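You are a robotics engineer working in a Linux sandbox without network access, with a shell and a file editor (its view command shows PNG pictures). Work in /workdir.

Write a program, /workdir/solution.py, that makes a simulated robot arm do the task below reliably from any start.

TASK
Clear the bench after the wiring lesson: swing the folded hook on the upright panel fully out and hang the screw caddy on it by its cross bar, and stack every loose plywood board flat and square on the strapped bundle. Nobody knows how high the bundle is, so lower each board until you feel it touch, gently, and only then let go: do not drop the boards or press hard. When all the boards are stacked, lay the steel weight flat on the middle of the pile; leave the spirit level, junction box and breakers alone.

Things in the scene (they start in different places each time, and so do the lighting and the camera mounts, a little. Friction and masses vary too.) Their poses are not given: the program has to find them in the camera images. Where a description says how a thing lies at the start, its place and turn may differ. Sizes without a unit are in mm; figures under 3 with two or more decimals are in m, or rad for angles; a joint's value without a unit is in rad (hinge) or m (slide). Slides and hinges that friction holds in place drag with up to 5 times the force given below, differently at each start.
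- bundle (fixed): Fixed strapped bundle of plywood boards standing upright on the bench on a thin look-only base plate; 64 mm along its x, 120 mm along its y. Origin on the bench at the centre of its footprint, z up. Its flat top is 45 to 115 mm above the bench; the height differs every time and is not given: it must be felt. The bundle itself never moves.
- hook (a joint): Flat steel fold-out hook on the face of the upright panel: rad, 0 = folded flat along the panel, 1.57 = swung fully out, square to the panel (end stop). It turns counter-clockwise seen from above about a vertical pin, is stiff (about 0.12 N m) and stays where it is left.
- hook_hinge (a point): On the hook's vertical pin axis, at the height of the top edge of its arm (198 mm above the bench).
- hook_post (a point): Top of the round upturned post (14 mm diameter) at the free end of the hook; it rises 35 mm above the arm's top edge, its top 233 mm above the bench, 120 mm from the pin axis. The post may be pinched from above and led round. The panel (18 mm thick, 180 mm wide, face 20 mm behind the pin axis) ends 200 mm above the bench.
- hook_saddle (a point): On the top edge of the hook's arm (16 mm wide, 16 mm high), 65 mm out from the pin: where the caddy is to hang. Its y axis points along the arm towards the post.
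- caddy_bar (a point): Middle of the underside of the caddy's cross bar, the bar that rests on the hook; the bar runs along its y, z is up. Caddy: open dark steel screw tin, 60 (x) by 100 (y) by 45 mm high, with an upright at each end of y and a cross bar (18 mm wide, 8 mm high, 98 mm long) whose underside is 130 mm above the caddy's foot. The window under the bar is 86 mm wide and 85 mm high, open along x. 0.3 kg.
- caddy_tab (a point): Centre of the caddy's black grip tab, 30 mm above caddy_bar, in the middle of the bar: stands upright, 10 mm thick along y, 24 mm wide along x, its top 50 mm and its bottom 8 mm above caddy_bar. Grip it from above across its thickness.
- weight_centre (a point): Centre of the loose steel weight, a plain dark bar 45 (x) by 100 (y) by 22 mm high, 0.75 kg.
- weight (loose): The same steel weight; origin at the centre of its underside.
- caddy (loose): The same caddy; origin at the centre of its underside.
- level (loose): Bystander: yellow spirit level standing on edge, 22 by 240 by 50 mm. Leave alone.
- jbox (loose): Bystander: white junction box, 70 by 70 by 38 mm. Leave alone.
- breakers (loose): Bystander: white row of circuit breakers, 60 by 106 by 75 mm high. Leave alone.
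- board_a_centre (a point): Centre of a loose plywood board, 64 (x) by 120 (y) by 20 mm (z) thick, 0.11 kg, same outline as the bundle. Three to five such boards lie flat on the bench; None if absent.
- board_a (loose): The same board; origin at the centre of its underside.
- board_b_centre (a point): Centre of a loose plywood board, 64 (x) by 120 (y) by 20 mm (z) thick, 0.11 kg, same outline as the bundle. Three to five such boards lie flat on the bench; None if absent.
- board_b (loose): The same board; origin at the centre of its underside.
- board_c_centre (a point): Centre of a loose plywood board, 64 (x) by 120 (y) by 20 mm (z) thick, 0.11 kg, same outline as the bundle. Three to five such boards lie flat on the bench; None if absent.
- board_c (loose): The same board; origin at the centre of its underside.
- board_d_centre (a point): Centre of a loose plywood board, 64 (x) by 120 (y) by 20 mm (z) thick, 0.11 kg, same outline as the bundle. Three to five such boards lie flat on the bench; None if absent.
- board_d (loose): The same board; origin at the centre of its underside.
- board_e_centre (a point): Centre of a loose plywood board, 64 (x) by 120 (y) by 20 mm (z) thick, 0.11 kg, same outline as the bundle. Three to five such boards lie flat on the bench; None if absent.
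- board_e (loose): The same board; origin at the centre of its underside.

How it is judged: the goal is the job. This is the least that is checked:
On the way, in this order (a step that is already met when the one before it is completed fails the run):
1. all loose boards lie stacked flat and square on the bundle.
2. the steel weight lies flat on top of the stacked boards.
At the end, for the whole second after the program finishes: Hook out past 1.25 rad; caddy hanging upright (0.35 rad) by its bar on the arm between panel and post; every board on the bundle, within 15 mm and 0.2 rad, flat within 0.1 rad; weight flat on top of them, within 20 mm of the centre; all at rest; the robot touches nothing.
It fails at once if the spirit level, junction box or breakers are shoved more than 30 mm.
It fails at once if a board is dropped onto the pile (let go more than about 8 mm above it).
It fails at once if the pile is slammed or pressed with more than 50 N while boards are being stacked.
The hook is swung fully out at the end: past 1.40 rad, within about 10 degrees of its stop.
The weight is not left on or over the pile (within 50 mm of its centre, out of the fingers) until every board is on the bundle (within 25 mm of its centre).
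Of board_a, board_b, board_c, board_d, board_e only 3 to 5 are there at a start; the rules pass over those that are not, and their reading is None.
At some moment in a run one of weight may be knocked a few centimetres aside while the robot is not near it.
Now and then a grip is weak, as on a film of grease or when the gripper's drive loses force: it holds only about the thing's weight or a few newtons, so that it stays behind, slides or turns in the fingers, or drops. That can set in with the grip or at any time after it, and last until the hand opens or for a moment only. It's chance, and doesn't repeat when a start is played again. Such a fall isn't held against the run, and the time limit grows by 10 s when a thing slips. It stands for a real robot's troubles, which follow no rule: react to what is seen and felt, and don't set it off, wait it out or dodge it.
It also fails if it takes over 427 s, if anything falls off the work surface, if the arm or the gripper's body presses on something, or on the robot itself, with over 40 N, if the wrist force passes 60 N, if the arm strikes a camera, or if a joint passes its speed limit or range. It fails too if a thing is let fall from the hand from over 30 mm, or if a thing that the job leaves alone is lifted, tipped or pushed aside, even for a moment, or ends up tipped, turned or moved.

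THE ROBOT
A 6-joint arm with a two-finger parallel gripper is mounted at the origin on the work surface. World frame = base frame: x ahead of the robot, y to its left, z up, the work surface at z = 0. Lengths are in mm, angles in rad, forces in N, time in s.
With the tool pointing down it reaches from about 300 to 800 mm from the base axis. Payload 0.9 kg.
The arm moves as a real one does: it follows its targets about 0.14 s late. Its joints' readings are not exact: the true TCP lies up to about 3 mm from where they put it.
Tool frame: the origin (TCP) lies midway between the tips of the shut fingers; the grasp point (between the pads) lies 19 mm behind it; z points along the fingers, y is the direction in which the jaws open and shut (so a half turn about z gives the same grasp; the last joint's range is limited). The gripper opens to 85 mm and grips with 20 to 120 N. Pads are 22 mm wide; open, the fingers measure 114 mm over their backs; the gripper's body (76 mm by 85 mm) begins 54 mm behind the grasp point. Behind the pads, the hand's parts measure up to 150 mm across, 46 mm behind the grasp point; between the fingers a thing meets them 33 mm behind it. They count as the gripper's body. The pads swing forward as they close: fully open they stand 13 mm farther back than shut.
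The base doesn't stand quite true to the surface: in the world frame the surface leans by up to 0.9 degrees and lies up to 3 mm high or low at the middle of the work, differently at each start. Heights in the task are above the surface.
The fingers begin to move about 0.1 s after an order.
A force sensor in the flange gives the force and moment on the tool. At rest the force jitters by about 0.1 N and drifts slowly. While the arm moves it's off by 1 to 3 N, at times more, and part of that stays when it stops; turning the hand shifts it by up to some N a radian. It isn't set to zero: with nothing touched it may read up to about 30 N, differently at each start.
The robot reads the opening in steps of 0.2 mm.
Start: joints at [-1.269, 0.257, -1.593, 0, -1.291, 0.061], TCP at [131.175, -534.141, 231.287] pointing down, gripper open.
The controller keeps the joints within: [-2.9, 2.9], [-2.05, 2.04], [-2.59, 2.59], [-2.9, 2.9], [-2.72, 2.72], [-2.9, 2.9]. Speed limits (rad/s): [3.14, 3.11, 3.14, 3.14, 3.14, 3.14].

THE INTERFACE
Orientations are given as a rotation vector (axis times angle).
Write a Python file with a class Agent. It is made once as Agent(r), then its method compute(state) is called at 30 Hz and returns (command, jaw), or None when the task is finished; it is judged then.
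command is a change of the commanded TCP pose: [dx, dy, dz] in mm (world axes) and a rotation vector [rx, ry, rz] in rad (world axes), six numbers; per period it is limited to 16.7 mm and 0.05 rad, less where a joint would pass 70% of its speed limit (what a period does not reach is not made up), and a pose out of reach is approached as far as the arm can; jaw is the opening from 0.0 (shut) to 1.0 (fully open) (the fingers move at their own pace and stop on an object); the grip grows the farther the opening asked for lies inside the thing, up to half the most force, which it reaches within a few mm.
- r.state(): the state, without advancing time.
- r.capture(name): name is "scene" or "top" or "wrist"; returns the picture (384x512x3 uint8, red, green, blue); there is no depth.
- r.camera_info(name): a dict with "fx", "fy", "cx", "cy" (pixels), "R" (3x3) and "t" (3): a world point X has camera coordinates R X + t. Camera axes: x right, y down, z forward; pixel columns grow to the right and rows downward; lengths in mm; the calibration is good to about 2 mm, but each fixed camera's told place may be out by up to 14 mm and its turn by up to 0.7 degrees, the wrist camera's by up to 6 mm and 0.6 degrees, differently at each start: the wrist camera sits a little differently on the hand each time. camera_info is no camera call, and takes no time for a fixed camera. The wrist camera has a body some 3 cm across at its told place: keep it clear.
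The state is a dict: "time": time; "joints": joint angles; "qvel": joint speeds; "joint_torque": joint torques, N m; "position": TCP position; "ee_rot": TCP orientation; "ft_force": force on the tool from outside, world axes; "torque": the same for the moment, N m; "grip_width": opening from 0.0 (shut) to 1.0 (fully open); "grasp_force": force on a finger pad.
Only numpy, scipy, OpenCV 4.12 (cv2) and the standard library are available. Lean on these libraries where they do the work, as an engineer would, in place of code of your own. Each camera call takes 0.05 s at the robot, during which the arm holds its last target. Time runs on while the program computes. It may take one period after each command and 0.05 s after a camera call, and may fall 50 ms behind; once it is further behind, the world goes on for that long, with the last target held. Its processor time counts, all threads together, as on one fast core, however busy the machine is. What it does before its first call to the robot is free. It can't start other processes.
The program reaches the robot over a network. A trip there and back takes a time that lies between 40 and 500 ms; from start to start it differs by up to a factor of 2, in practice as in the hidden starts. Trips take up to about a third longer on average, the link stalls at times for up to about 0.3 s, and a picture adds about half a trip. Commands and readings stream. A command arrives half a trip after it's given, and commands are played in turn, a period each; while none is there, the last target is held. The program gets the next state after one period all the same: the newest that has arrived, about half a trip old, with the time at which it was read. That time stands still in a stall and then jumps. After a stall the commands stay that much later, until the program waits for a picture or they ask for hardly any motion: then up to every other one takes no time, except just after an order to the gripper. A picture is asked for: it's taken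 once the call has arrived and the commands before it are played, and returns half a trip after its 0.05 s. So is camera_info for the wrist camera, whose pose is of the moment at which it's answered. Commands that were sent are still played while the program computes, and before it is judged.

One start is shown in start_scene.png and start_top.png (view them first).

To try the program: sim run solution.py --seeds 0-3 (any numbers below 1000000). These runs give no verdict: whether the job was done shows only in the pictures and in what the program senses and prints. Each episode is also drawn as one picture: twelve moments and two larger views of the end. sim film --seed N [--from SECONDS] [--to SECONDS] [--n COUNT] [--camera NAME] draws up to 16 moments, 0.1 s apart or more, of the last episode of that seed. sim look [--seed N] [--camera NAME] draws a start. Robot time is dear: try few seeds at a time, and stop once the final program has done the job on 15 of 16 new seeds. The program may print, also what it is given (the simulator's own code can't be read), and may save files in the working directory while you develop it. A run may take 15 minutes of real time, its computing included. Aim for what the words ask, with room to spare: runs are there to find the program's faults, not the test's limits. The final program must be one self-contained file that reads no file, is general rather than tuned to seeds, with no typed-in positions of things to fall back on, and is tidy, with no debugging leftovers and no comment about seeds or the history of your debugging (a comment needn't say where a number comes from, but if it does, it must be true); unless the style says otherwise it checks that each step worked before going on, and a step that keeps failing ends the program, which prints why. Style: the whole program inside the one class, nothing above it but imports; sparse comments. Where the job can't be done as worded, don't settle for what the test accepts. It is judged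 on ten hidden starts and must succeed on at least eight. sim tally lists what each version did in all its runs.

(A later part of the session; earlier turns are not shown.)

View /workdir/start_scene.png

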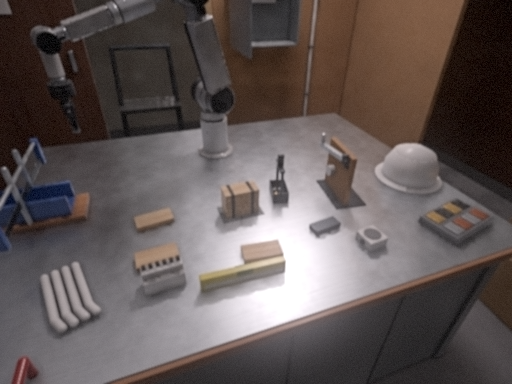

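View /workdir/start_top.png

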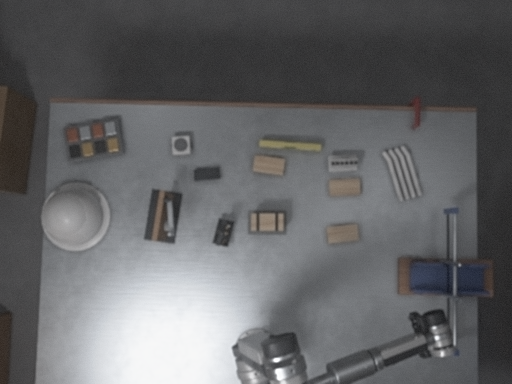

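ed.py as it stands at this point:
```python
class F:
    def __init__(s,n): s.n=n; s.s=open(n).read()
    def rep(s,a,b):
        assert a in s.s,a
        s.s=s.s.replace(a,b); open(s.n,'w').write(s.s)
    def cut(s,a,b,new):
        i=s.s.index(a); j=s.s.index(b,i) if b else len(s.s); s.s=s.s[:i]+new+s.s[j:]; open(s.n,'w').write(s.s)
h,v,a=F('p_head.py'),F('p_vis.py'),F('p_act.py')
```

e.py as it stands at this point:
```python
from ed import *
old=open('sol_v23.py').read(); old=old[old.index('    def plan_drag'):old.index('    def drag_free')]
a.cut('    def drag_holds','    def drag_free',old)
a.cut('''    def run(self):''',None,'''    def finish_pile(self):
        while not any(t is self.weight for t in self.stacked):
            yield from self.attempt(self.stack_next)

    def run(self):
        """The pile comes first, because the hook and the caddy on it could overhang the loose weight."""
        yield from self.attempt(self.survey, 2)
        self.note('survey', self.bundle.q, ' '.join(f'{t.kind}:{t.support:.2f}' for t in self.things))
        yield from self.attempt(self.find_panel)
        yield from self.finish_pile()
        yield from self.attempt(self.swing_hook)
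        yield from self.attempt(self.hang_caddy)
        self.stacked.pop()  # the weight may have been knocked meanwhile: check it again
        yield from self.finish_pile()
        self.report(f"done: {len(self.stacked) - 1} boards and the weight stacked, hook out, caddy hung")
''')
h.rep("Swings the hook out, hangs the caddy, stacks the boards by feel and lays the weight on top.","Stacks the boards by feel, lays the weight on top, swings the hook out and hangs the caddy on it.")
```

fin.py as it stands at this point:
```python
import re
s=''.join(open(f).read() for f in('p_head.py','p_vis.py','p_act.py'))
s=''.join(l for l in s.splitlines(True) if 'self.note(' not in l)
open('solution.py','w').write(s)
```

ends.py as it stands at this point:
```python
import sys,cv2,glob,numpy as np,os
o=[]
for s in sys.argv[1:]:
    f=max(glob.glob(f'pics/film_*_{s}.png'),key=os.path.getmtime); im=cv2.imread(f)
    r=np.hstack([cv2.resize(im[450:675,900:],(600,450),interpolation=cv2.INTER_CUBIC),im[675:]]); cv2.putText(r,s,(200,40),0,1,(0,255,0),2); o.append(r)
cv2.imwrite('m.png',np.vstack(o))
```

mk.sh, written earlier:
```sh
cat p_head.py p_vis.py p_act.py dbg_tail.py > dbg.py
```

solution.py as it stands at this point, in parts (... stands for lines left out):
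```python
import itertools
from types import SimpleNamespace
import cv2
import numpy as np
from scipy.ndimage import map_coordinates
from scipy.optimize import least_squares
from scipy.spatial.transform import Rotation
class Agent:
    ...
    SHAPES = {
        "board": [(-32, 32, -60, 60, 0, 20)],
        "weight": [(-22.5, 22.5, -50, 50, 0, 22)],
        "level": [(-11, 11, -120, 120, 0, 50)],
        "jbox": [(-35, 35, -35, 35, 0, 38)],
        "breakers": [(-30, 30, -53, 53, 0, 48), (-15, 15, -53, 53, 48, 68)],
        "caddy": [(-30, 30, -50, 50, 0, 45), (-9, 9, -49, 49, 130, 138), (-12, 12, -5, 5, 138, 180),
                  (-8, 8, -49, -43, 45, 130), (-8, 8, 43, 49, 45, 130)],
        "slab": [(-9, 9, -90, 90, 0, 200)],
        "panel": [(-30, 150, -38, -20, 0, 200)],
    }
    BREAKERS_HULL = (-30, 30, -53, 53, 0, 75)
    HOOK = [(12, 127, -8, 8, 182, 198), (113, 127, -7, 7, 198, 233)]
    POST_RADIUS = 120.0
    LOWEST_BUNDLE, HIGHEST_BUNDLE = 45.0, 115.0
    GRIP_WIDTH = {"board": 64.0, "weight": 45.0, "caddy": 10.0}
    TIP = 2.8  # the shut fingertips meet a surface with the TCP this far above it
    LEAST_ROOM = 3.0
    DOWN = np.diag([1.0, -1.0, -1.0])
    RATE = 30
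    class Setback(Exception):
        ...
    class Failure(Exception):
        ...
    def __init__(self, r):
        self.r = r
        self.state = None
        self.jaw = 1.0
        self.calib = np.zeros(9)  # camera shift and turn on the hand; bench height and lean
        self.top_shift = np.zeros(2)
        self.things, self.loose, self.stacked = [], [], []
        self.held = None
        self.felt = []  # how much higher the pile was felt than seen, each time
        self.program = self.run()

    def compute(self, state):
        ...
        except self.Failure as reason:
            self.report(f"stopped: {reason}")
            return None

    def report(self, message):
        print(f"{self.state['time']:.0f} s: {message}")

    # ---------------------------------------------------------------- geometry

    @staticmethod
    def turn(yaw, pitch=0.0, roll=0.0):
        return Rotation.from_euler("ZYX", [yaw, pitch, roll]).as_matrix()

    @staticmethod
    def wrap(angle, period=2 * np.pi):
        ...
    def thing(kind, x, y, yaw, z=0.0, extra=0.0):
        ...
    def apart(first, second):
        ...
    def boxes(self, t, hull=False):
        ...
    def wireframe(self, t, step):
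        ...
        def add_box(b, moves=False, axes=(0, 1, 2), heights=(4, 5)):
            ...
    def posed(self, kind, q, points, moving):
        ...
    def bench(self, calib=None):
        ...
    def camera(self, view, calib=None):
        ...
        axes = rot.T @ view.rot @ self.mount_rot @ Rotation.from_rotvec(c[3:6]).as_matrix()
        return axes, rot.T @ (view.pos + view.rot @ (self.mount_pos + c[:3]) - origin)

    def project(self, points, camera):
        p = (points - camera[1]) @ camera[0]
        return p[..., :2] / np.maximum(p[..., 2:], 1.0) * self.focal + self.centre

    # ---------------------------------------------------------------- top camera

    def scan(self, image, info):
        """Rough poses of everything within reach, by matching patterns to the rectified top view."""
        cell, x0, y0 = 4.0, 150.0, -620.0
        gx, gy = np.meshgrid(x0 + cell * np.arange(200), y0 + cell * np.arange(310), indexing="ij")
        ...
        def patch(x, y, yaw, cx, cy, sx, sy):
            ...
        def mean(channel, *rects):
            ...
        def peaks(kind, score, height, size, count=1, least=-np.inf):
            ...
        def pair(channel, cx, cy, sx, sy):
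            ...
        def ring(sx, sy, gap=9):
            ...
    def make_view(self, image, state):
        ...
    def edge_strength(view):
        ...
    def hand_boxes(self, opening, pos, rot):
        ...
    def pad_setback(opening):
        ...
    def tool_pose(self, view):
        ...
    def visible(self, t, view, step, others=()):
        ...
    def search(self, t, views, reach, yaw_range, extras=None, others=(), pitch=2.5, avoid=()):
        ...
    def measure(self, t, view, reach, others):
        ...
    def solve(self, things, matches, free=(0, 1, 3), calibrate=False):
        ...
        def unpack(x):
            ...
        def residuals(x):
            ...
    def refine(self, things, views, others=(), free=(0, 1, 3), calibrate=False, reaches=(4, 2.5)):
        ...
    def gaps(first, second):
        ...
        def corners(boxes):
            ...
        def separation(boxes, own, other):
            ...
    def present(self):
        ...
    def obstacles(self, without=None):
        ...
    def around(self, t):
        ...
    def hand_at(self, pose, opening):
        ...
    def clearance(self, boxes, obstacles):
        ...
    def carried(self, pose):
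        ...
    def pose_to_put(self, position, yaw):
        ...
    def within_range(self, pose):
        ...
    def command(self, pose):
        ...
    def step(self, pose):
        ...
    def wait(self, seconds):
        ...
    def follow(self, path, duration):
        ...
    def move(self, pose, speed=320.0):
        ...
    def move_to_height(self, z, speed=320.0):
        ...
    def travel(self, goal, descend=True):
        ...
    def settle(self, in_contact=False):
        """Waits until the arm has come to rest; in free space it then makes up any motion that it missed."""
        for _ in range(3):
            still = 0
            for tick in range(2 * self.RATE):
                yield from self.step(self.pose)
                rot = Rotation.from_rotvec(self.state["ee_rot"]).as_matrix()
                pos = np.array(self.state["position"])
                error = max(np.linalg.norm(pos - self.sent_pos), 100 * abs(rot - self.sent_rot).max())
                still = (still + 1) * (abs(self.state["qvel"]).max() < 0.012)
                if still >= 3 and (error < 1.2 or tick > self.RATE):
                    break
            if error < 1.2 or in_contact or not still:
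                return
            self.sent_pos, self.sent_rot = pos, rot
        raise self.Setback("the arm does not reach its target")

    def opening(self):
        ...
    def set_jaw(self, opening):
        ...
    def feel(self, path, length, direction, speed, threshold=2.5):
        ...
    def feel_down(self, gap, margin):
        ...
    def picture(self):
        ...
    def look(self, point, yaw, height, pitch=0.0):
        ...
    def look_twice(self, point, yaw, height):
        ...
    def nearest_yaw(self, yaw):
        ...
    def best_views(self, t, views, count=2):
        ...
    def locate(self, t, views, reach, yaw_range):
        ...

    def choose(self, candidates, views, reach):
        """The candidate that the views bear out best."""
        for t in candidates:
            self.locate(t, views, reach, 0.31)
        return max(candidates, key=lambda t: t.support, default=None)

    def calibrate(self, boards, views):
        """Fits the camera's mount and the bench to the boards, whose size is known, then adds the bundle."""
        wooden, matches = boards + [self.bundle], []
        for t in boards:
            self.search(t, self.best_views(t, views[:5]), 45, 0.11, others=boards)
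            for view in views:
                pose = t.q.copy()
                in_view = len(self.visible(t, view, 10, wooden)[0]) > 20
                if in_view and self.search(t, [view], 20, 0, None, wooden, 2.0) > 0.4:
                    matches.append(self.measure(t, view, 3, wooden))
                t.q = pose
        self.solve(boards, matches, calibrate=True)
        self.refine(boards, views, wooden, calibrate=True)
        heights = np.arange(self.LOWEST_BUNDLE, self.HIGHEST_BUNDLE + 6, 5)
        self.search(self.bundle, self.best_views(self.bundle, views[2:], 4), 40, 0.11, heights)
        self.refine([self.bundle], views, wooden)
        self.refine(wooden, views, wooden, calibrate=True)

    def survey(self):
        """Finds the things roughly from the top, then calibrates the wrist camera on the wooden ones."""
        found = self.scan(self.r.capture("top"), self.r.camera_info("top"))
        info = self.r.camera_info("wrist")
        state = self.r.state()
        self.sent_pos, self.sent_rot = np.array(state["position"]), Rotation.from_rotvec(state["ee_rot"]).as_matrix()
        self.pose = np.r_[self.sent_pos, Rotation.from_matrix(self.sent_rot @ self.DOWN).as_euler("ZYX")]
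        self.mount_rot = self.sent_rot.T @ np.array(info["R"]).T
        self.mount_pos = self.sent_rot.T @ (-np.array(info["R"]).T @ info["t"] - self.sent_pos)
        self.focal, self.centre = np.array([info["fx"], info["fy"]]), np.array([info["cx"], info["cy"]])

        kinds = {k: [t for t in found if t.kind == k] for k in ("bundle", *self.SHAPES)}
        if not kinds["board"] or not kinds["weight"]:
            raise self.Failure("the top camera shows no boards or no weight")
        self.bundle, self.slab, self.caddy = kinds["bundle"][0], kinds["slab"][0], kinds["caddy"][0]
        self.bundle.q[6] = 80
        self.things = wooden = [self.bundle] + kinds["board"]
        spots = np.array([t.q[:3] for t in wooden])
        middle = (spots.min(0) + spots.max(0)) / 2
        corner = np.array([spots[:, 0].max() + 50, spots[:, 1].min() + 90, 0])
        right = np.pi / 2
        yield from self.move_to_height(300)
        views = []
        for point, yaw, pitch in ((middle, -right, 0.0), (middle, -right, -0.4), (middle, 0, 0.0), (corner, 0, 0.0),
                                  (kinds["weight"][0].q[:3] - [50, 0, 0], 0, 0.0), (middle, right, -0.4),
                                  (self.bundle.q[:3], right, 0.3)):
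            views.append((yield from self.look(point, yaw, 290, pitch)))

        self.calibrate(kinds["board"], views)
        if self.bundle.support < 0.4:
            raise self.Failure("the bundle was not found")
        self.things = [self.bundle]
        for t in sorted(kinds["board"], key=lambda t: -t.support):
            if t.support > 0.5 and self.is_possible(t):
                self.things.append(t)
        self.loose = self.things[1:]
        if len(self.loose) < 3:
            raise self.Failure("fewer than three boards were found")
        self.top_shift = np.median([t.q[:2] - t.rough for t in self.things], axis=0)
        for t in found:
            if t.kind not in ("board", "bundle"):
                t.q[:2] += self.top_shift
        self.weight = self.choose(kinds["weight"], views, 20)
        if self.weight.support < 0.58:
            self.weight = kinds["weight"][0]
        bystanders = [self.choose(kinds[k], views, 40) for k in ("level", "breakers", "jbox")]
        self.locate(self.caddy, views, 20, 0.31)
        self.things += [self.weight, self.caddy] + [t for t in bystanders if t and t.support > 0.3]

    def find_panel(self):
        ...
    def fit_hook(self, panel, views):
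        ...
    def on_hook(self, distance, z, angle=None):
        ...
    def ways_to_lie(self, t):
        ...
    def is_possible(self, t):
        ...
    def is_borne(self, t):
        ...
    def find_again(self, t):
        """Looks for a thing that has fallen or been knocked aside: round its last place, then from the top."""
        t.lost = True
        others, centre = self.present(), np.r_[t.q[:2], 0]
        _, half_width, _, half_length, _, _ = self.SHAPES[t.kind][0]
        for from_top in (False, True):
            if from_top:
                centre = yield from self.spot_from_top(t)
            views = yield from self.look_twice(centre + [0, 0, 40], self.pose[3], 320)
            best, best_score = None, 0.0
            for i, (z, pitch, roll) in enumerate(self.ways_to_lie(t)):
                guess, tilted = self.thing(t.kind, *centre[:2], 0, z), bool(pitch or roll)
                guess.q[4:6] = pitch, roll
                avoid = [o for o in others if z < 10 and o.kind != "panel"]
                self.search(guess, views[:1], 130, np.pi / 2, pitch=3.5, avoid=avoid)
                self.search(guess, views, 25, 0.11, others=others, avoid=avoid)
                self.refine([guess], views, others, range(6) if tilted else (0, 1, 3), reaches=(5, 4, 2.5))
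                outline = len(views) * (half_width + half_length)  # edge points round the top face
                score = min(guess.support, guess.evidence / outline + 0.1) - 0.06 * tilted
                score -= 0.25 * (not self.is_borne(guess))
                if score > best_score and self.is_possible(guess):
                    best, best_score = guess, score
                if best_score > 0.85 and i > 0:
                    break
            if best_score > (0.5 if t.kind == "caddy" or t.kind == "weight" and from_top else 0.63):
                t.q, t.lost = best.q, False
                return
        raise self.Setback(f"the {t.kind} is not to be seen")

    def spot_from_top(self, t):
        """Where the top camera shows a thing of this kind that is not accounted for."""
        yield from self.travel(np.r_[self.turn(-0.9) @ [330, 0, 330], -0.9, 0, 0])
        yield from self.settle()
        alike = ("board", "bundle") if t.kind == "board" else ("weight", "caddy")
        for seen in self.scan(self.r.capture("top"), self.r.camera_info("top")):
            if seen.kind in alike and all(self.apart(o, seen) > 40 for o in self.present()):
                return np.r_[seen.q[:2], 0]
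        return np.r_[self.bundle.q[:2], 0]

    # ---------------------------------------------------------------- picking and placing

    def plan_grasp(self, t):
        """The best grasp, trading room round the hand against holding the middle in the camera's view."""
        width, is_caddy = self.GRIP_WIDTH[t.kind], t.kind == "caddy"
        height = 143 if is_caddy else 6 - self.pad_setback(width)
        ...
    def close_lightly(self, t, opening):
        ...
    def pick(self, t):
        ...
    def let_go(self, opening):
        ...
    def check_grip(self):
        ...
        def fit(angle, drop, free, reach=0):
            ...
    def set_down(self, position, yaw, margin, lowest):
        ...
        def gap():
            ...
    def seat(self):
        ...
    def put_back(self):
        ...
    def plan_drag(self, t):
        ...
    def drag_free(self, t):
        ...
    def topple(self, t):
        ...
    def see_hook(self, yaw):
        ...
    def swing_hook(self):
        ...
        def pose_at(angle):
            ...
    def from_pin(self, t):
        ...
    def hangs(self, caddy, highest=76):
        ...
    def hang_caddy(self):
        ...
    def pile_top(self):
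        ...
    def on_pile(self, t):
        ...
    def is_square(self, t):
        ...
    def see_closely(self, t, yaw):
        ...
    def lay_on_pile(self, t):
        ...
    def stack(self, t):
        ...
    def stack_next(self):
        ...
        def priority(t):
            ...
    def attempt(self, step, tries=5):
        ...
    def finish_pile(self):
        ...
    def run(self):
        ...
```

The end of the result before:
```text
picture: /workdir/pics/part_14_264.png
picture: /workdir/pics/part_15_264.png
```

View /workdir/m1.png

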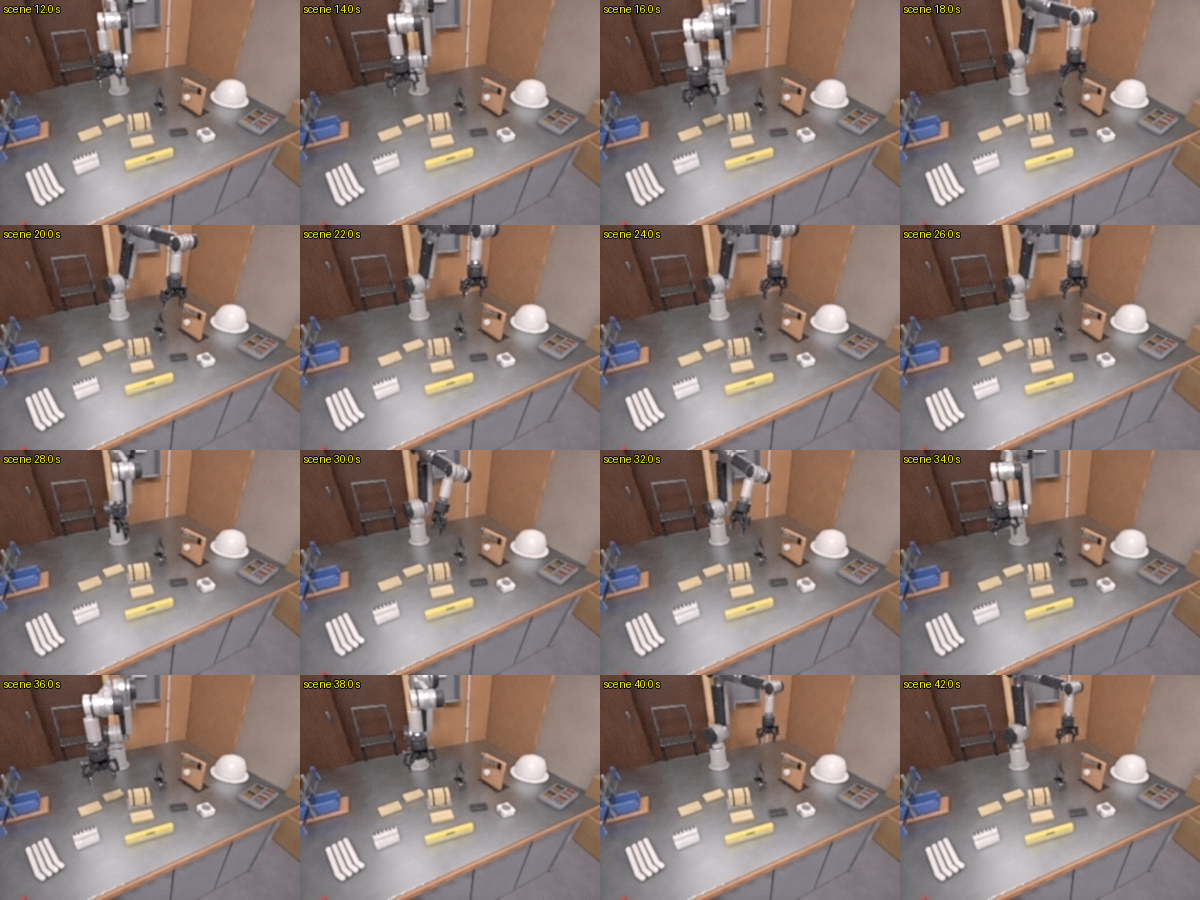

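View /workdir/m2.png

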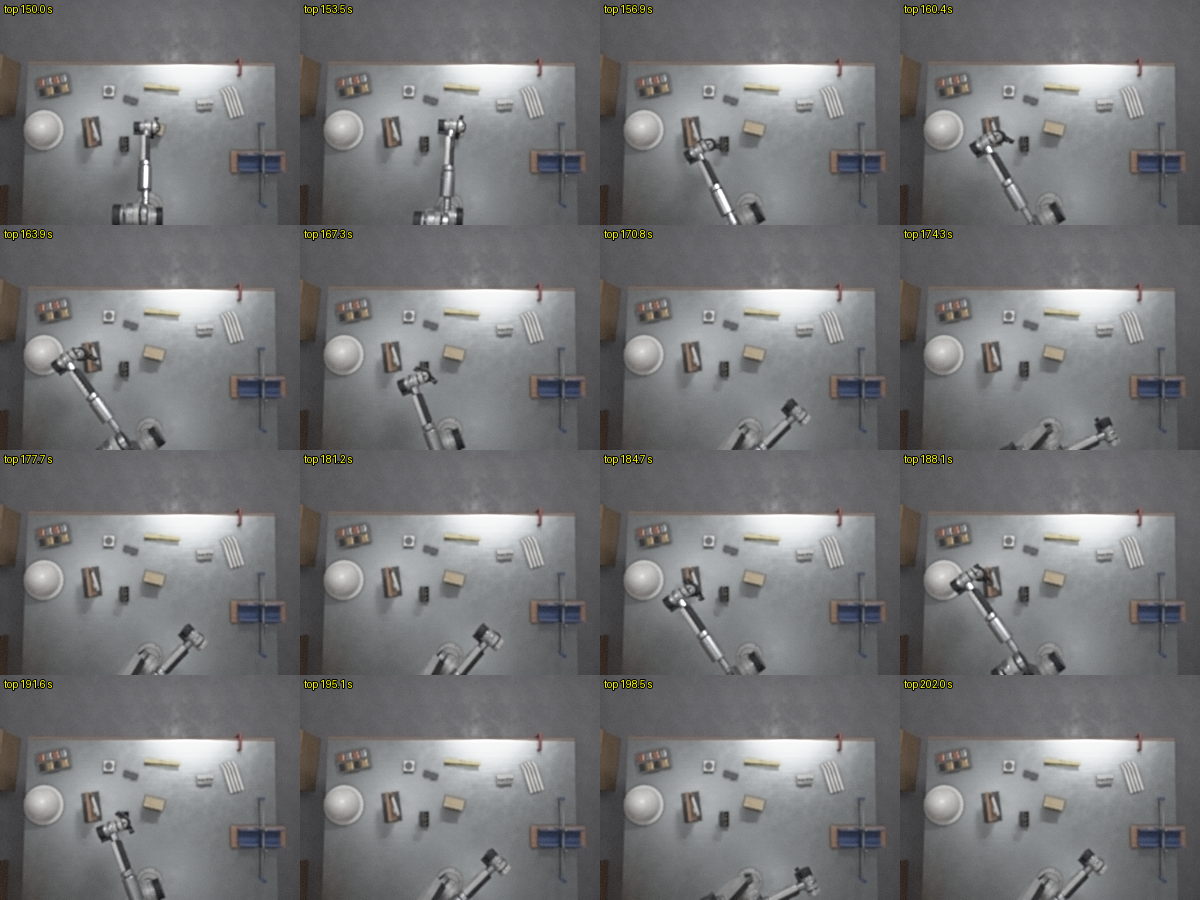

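```bash
cd /workdir && echo 21.5 > d/tmax; sim run dbg.py --seeds 264 | head -6; python3 - <<'E'
import pickle,glob,numpy as np
np.set_printoptions(precision=1,suppress=True,linewidth=200)
F=sorted(glob.glob('d/run_*')); L=pickle.load(open(F[-1],'rb'))[0]
for r in L[L[:,0]>16.5][::8]: print(r[:4],round(np.hypot(r[1],r[2]),1),r[10:13])
A=np.vstack([pickle.load(open(f,'rb'))[0] for f in F[:-1]])
for z in (0,100,140,200,280,310,350): 
    m=(A[:,3]>=z)&(A[:,3]<z+40); print(z,np.hypot(A[m,1],A[m,2]).max())
E
```

```text
seed 264: ran (23.13 s, 3.03 s of it while the program computed)
  peaks (forces smoothed over 0.04 s; joint_speed as a share of its limit): {'wrist_N': 1.55, 'joint_speed': 0.6}
  printed:
    d/run_1799235566.pk
seed 264 drawn, picture: /workdir/pics/film_79_264.png
1 run
[  16.5  670.9 -195.1  291.4] 698.7 [643.  -70.8 290. ]
[  16.8  656.3 -128.3  292. ] 668.7 [624.8  11.6 290. ]
[ 17.1 638.7 -48.  292.3] 640.5 [608.7  84.4 290. ]
[ 17.3 620.7  33.1 292.5] 621.6 [597.9 133.4 290. ]
[ 17.6 606.2  97.8 292.4] 614.0 [595.2 146.  290. ]
[ 17.9 596.9 139.7 291.9] 613.1 [595.2 146.  290. ]
[ 18.1 595.4 146.9 291.9] 613.2 [595.2 146.  290. ]
[ 18.4 595.4 146.9 291.9] 613.3 [595.2 146.  290. ]
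[ 18.6 595.5 146.8 291.5] 613.3 [595.2 146.  290. ]
[ 18.9 595.5 146.9 290.9] 613.3 [595.2 146.  290. ]
[ 19.2 595.  146.9 289.2] 612.9 [595.1 145.7 290. ]
[ 19.9 595.  146.9 289.1] 612.9 [593.2 122.8 290. ]
[ 20.2 594.9 143.5 286.4] 612.0 [588.8  70.5 290. ]
[ 20.4 592.9 120.1 285.6] 605.0 [582.8  -1.7 290. ]
[ 20.7 588.3  59.2 286.3] 591.3 [575.9 -84.  290. ]
[ 21.  581.6 -17.3 286.9] 581.9 [ 569. -167.  290.]
[ 21.3 574.1 -92.5 287.8] 581.5 [ 562.8 -241.   290. ]
0 745.8789660449295
100 743.8085763654717
140 743.8487210705401
200 743.8031964391779
280 735.0591074321962
310 722.9003545615612
350 671.573216949139
```

```bash
cd /workdir && cp solution.py sol_v25.py && cat > e.py <<'E'
from ed import *
a.rep('''        raise self.Setback("the arm does not reach its target")''','''        if error > 5:
            raise self.Setback("the arm does not reach its target")''')
a.rep('''        found = self.scan(self.r.capture("top"), self.r.camera_info("top"))
        info = self.r.camera_info("wrist")
''','''        found = yield from self.scan_from_top()
        info = self.r.camera_info("wrist")
''')
a.rep('''        self.mount_rot = self.sent_rot.T @''','''        self.aside = np.r_[self.pose[:2], 330, self.pose[3:]]
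        self.mount_rot = self.sent_rot.T @''')
a.rep('''    def calibrate(self''','''    def scan_from_top(self):
        """Scans the bench with the arm above where it started, out of the top camera's way."""
        if self.aside is not None:
            yield from self.move_to_height(self.aside[2], 200)
            yield from self.move(self.aside)
            yield from self.settle()
        return self.scan(self.r.capture("top"), self.r.camera_info("top"))

    def calibrate(self''')
a.cut('''    def spot_from_top(self, t):''','''    # ------------------------------------------------''','''    def spot_from_top(self, t):
        """Where the top camera shows a thing of this kind that is not accounted for, nor searched for in vain."""
        alike = ("board", "bundle") if t.kind == "board" else ("weight", "caddy")
        for seen in (yield from self.scan_from_top()):
            if seen.kind in alike and all(self.apart(o, seen) > 40 for o in self.present() + self.searched):
                self.searched.append(seen)
                return np.r_[seen.q[:2], 0]
        self.searched = []
        return np.r_[self.bundle.q[:2], 0]

''')
a.rep("                t.q, t.lost = best.q, False\n","                t.q, t.lost, self.searched = best.q, False, []\n")
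h.rep("        self.things, self.loose, self.stacked = [], [], []\n        self.held = None\n","        self.things, self.loose, self.stacked, self.searched = [], [], [], []\n        self.held = self.aside = None\n")
E
python3 e.py; python3 fin.py; sh mk.sh; awk 'length>120' solution.py; diff sol_v25.py solution.py; echo 424 > d/tmax; cat dbg.py > test.py; cat >> test.py <<E

Dbg = Agent
class Agent(Dbg):
    def run(s):
        yield from s.attempt(s.survey, 2)
        yield from s.attempt(s.find_panel)
        print('true', s.weight.q)
        s.weight.q[:2] = 480, 330
        yield from s.attempt(lambda: s.see_closely(s.weight, s.pose[3]))
        print('found', s.weight.q)
E
sim run test.py --seeds 264 | grep -v guess
```

```text
54,55c54,55
<         self.things, self.loose, self.stacked = [], [], []
<         self.held = None
---
>         self.things, self.loose, self.stacked, self.searched = [], [], [], []
>         self.held = self.aside = None
541c541,542
<         raise self.Setback("the arm does not reach its target")
---
>         if error > 5:
>             raise self.Setback("the arm does not reach its target")
627a629,636
>     def scan_from_top(self):
>         """Scans the bench with the arm above where it started, out of the top camera's way."""
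>         if self.aside is not None:
>             yield from self.move_to_height(self.aside[2], 200)
>             yield from self.move(self.aside)
>             yield from self.settle()
>         return self.scan(self.r.capture("top"), self.r.camera_info("top"))
> 
648c657
<         found = self.scan(self.r.capture("top"), self.r.camera_info("top"))
---
>         found = yield from self.scan_from_top()
652a662
>         self.aside = np.r_[self.pose[:2], 330, self.pose[3:]]
771c781
<                 t.q, t.lost = best.q, False
---
>                 t.q, t.lost, self.searched = best.q, False, []
776,778c786
<         """Where the top camera shows a thing of this kind that is not accounted for."""
<         yield from self.travel(np.r_[self.turn(-0.9) @ [330, 0, 330], -0.9, 0, 0])
<         yield from self.settle()
---
>         """Where the top camera shows a thing of this kind that is not accounted for, nor searched for in vain."""
780,781c788,790
<         for seen in self.scan(self.r.capture("top"), self.r.camera_info("top")):
<             if seen.kind in alike and all(self.apart(o, seen) > 40 for o in self.present()):
---
>         for seen in (yield from self.scan_from_top()):
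>             if seen.kind in alike and all(self.apart(o, seen) > 40 for o in self.present() + self.searched):
>                 self.searched.append(seen)
782a792
>         self.searched = []
seed 264: ran (65.58 s, 13.82 s of it while the program computed)
  peaks (forces smoothed over 0.04 s; joint_speed as a share of its limit): {'wrist_N': 1.21, 'joint_speed': 0.6}
  printed:
    [37.1] sides 0.991 [np.float64(0.675), np.float64(0.1)]
    true [675.24 163.37   0.     2.88   0.     0.     0.  ]
    [40.0] see weight [430.66 360.66   0.     1.99   0.     0.     0.  ] 0.492 off [-88.95 386.68  -0.92]
    [63.2] refound [711.39 135.36   0.    -0.25   0.     0.     0.  ] 0.912
    found [711.39 135.36   0.    -0.25   0.     0.     0.  ]
    d/run_1799235630.pk
seed 264 drawn, picture: /workdir/pics/film_80_264.png
1 run
```

```bash
cd /workdir && md5sum solution.py; sim run solution.py --seeds 270-273 | tee h1.txt | grep -v "on the pile, [01]\.\|drawn"; python3 ends.py 270 271 272 273
```

View /workdir/m.png

```text
4314bc9bc9a053dcb2eb1d69db8b2854  solution.py
seed 270: ran (210.29 s, 8.28 s of it while the program computed)
  peaks (forces smoothed over 0.04 s; joint_speed as a share of its limit): {'wrist_N': 26.11, 'joint_speed': 0.62}
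  printed:
    156 s: weight on the pile, 4.6 mm off centre
    176 s: hook out at 1.58 rad
    206 s: caddy hung 64 mm from the pin
    208 s: weight on the pile, 5.3 mm off centre
    208 s: done: 3 boards and the weight stacked, hook out, caddy hung
seed 271: ran (230.53 s, 8.51 s of it while the program computed)
  peaks (forces smoothed over 0.04 s; joint_speed as a share of its limit): {'wrist_N': 25.86, 'joint_speed': 0.62}
  printed:
    196 s: hook out at 1.57 rad
    226 s: caddy hung 64 mm from the pin
    229 s: done: 4 boards and the weight stacked, hook out, caddy hung
seed 272: ran (272.81 s, 9.88 s of it while the program computed)
  peaks (forces smoothed over 0.04 s; joint_speed as a share of its limit): {'wrist_N': 28.2, 'joint_speed': 0.6}
  printed:
    113 s: the board slipped out of the fingers
    235 s: hook out at 1.57 rad
    268 s: caddy hung 65 mm from the pin
    271 s: done: 5 boards and the weight stacked, hook out, caddy hung
seed 273: ran (198.62 s, 8.57 s of it while the program computed)
  peaks (forces smoothed over 0.04 s; joint_speed as a share of its limit): {'wrist_N': 27.49, 'joint_speed': 0.67}
  printed:
    160 s: hook out at 1.57 rad
    194 s: caddy hung 64 mm from the pin
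    197 s: weight on the pile, 3.5 mm off centre
    197 s: done: 3 boards and the weight stacked, hook out, caddy hung
4 run
```

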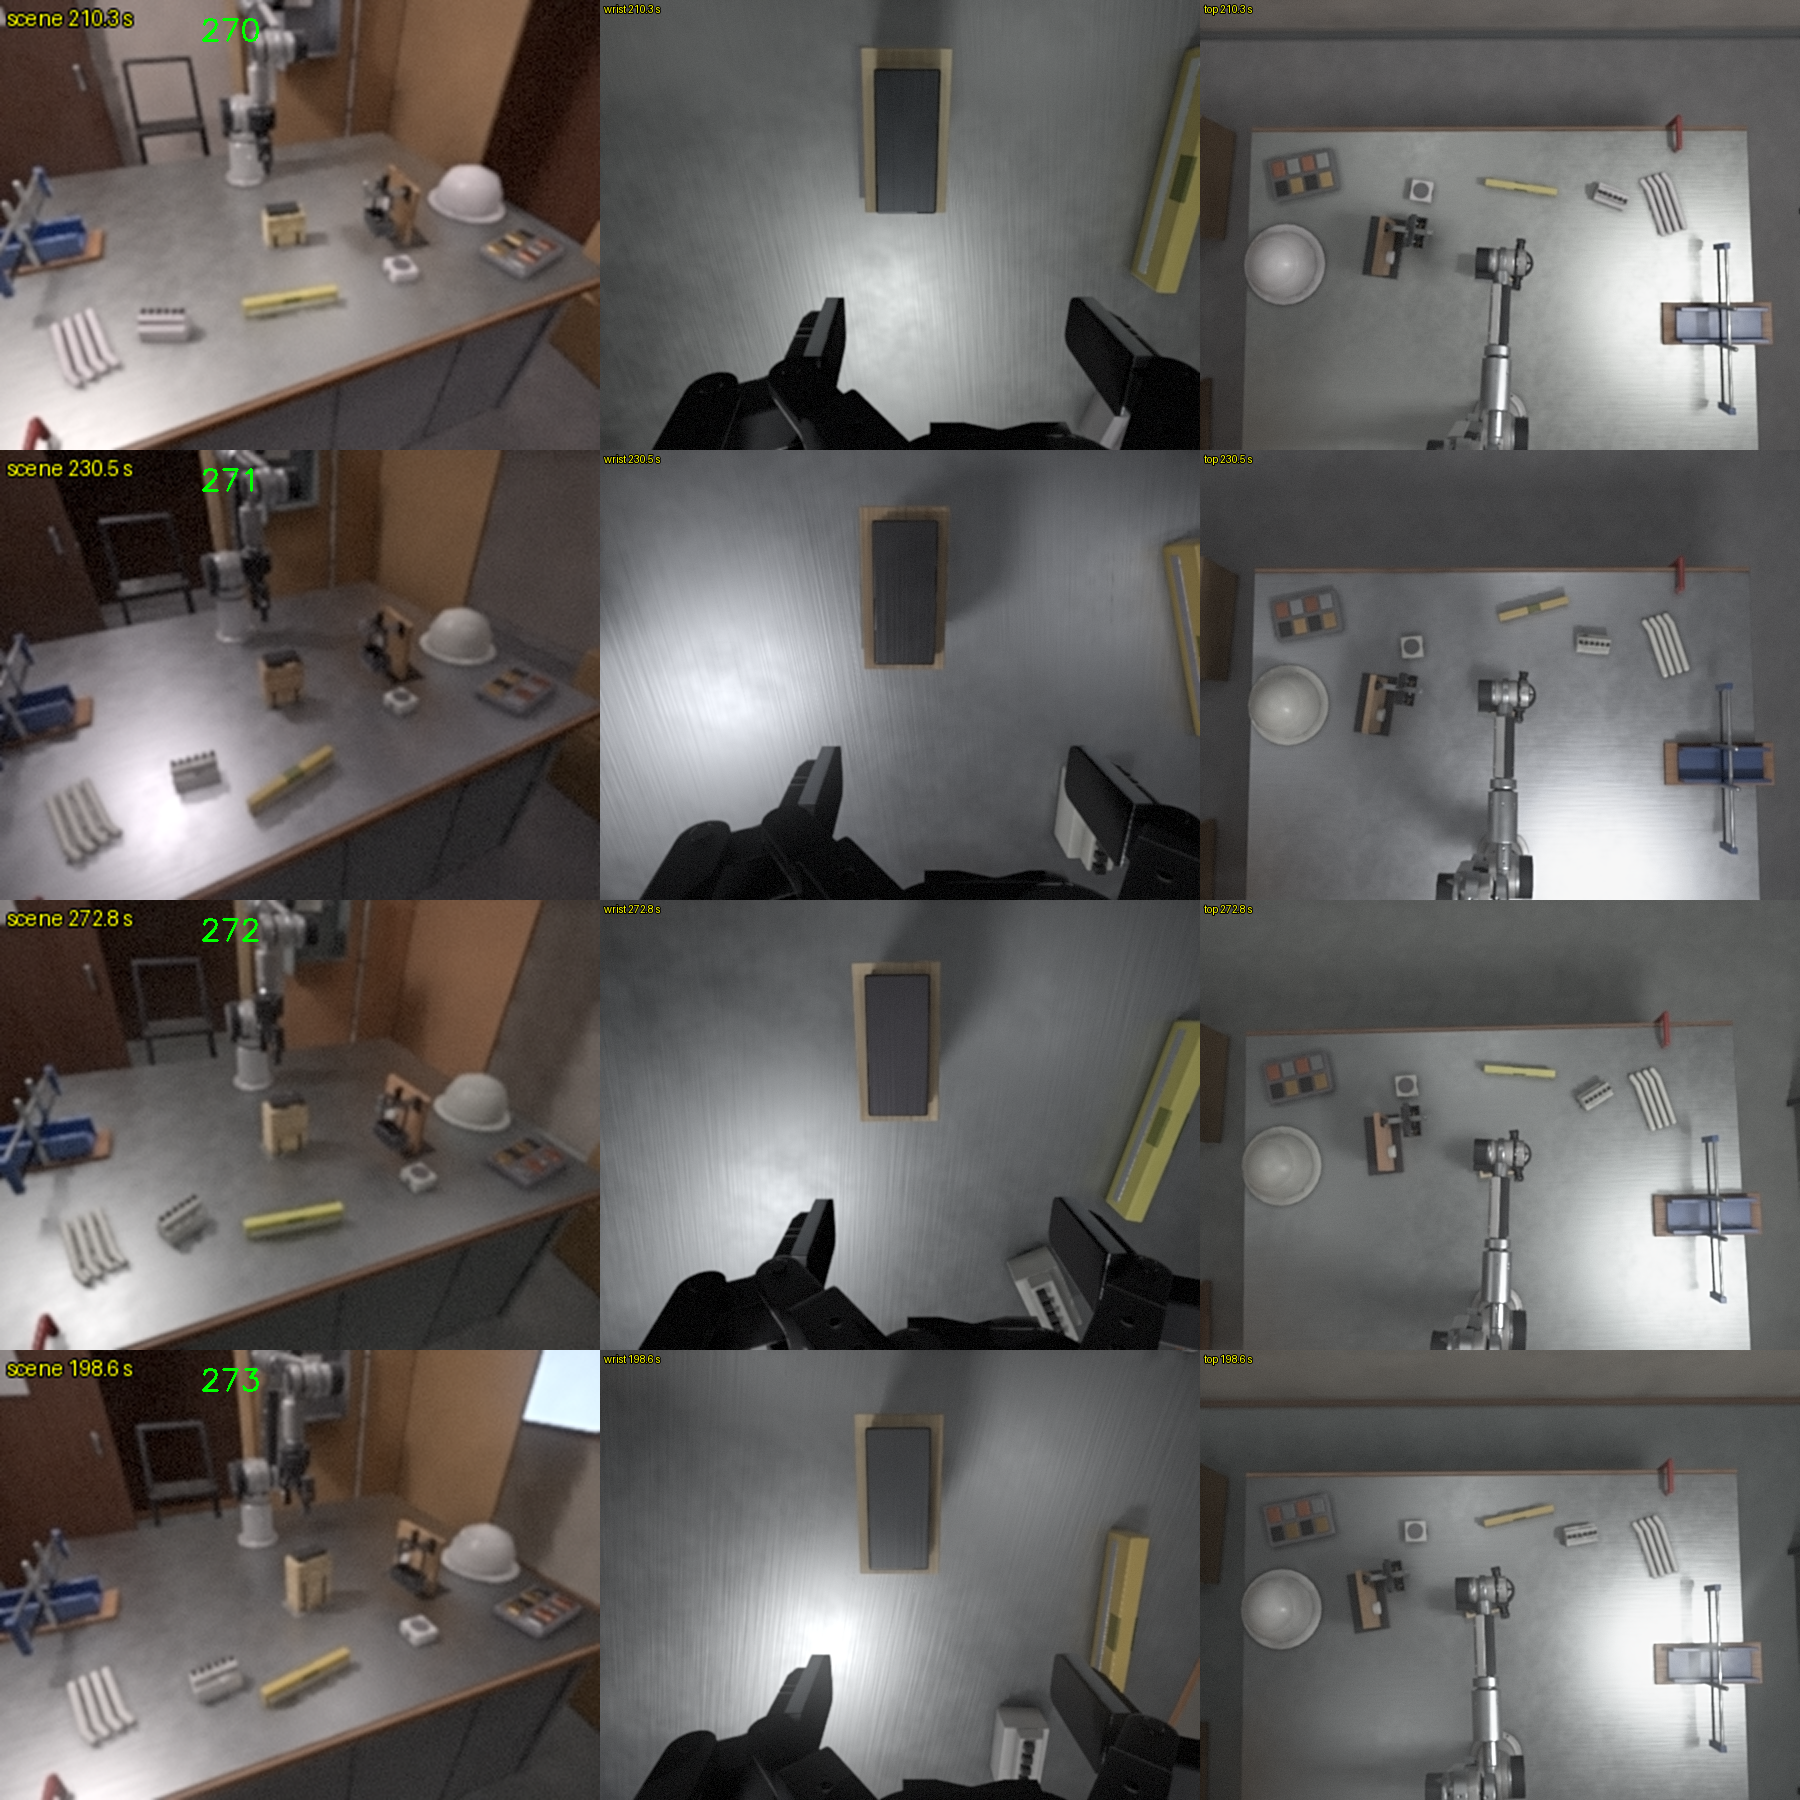

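```bash
cd /workdir && sim run solution.py --seeds 274-277 | tee h2.txt | grep -v "on the pile, [01]\.\|drawn"; python3 ends.py 274 275 276 277
```

View /workdir/m.png

```text
seed 274: ran (218.93 s, 10.28 s of it while the program computed)
  peaks (forces smoothed over 0.04 s; joint_speed as a share of its limit): {'wrist_N': 27.69, 'joint_speed': 0.61}
  printed:
    75 s: the board slipped out of the fingers
    110 s: the board slipped out of the fingers
    199 s: the hook's post is not to be seen
    203 s: the hook's post is not to be seen
    207 s: the hook's post is not to be seen
    212 s: the hook's post is not to be seen
    216 s: the hook's post is not to be seen
    217 s: stopped: the hook's post is not to be seen (5 tries)
seed 275: ran (220.08 s, 8.88 s of it while the program computed)
  peaks (forces smoothed over 0.04 s; joint_speed as a share of its limit): {'wrist_N': 29.97, 'joint_speed': 0.62}
  printed:
    165 s: weight on the pile, 2.0 mm off centre
    185 s: hook out at 1.56 rad
    216 s: caddy hung 64 mm from the pin
    218 s: done: 4 boards and the weight stacked, hook out, caddy hung
seed 276: ran (209.74 s, 8.07 s of it while the program computed)
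  peaks (forces smoothed over 0.04 s; joint_speed as a share of its limit): {'wrist_N': 27.59, 'joint_speed': 0.64}
  printed:
    173 s: hook out at 1.57 rad
    205 s: caddy hung 64 mm from the pin
    208 s: done: 3 boards and the weight stacked, hook out, caddy hung
seed 277: ran (256.21 s, 9.32 s of it while the program computed)
  peaks (forces smoothed over 0.04 s; joint_speed as a share of its limit): {'wrist_N': 28.46, 'joint_speed': 0.6}
  printed:
    220 s: hook out at 1.56 rad
    251 s: caddy hung 64 mm from the pin
    254 s: done: 5 boards and the weight stacked, hook out, caddy hung
4 run
```

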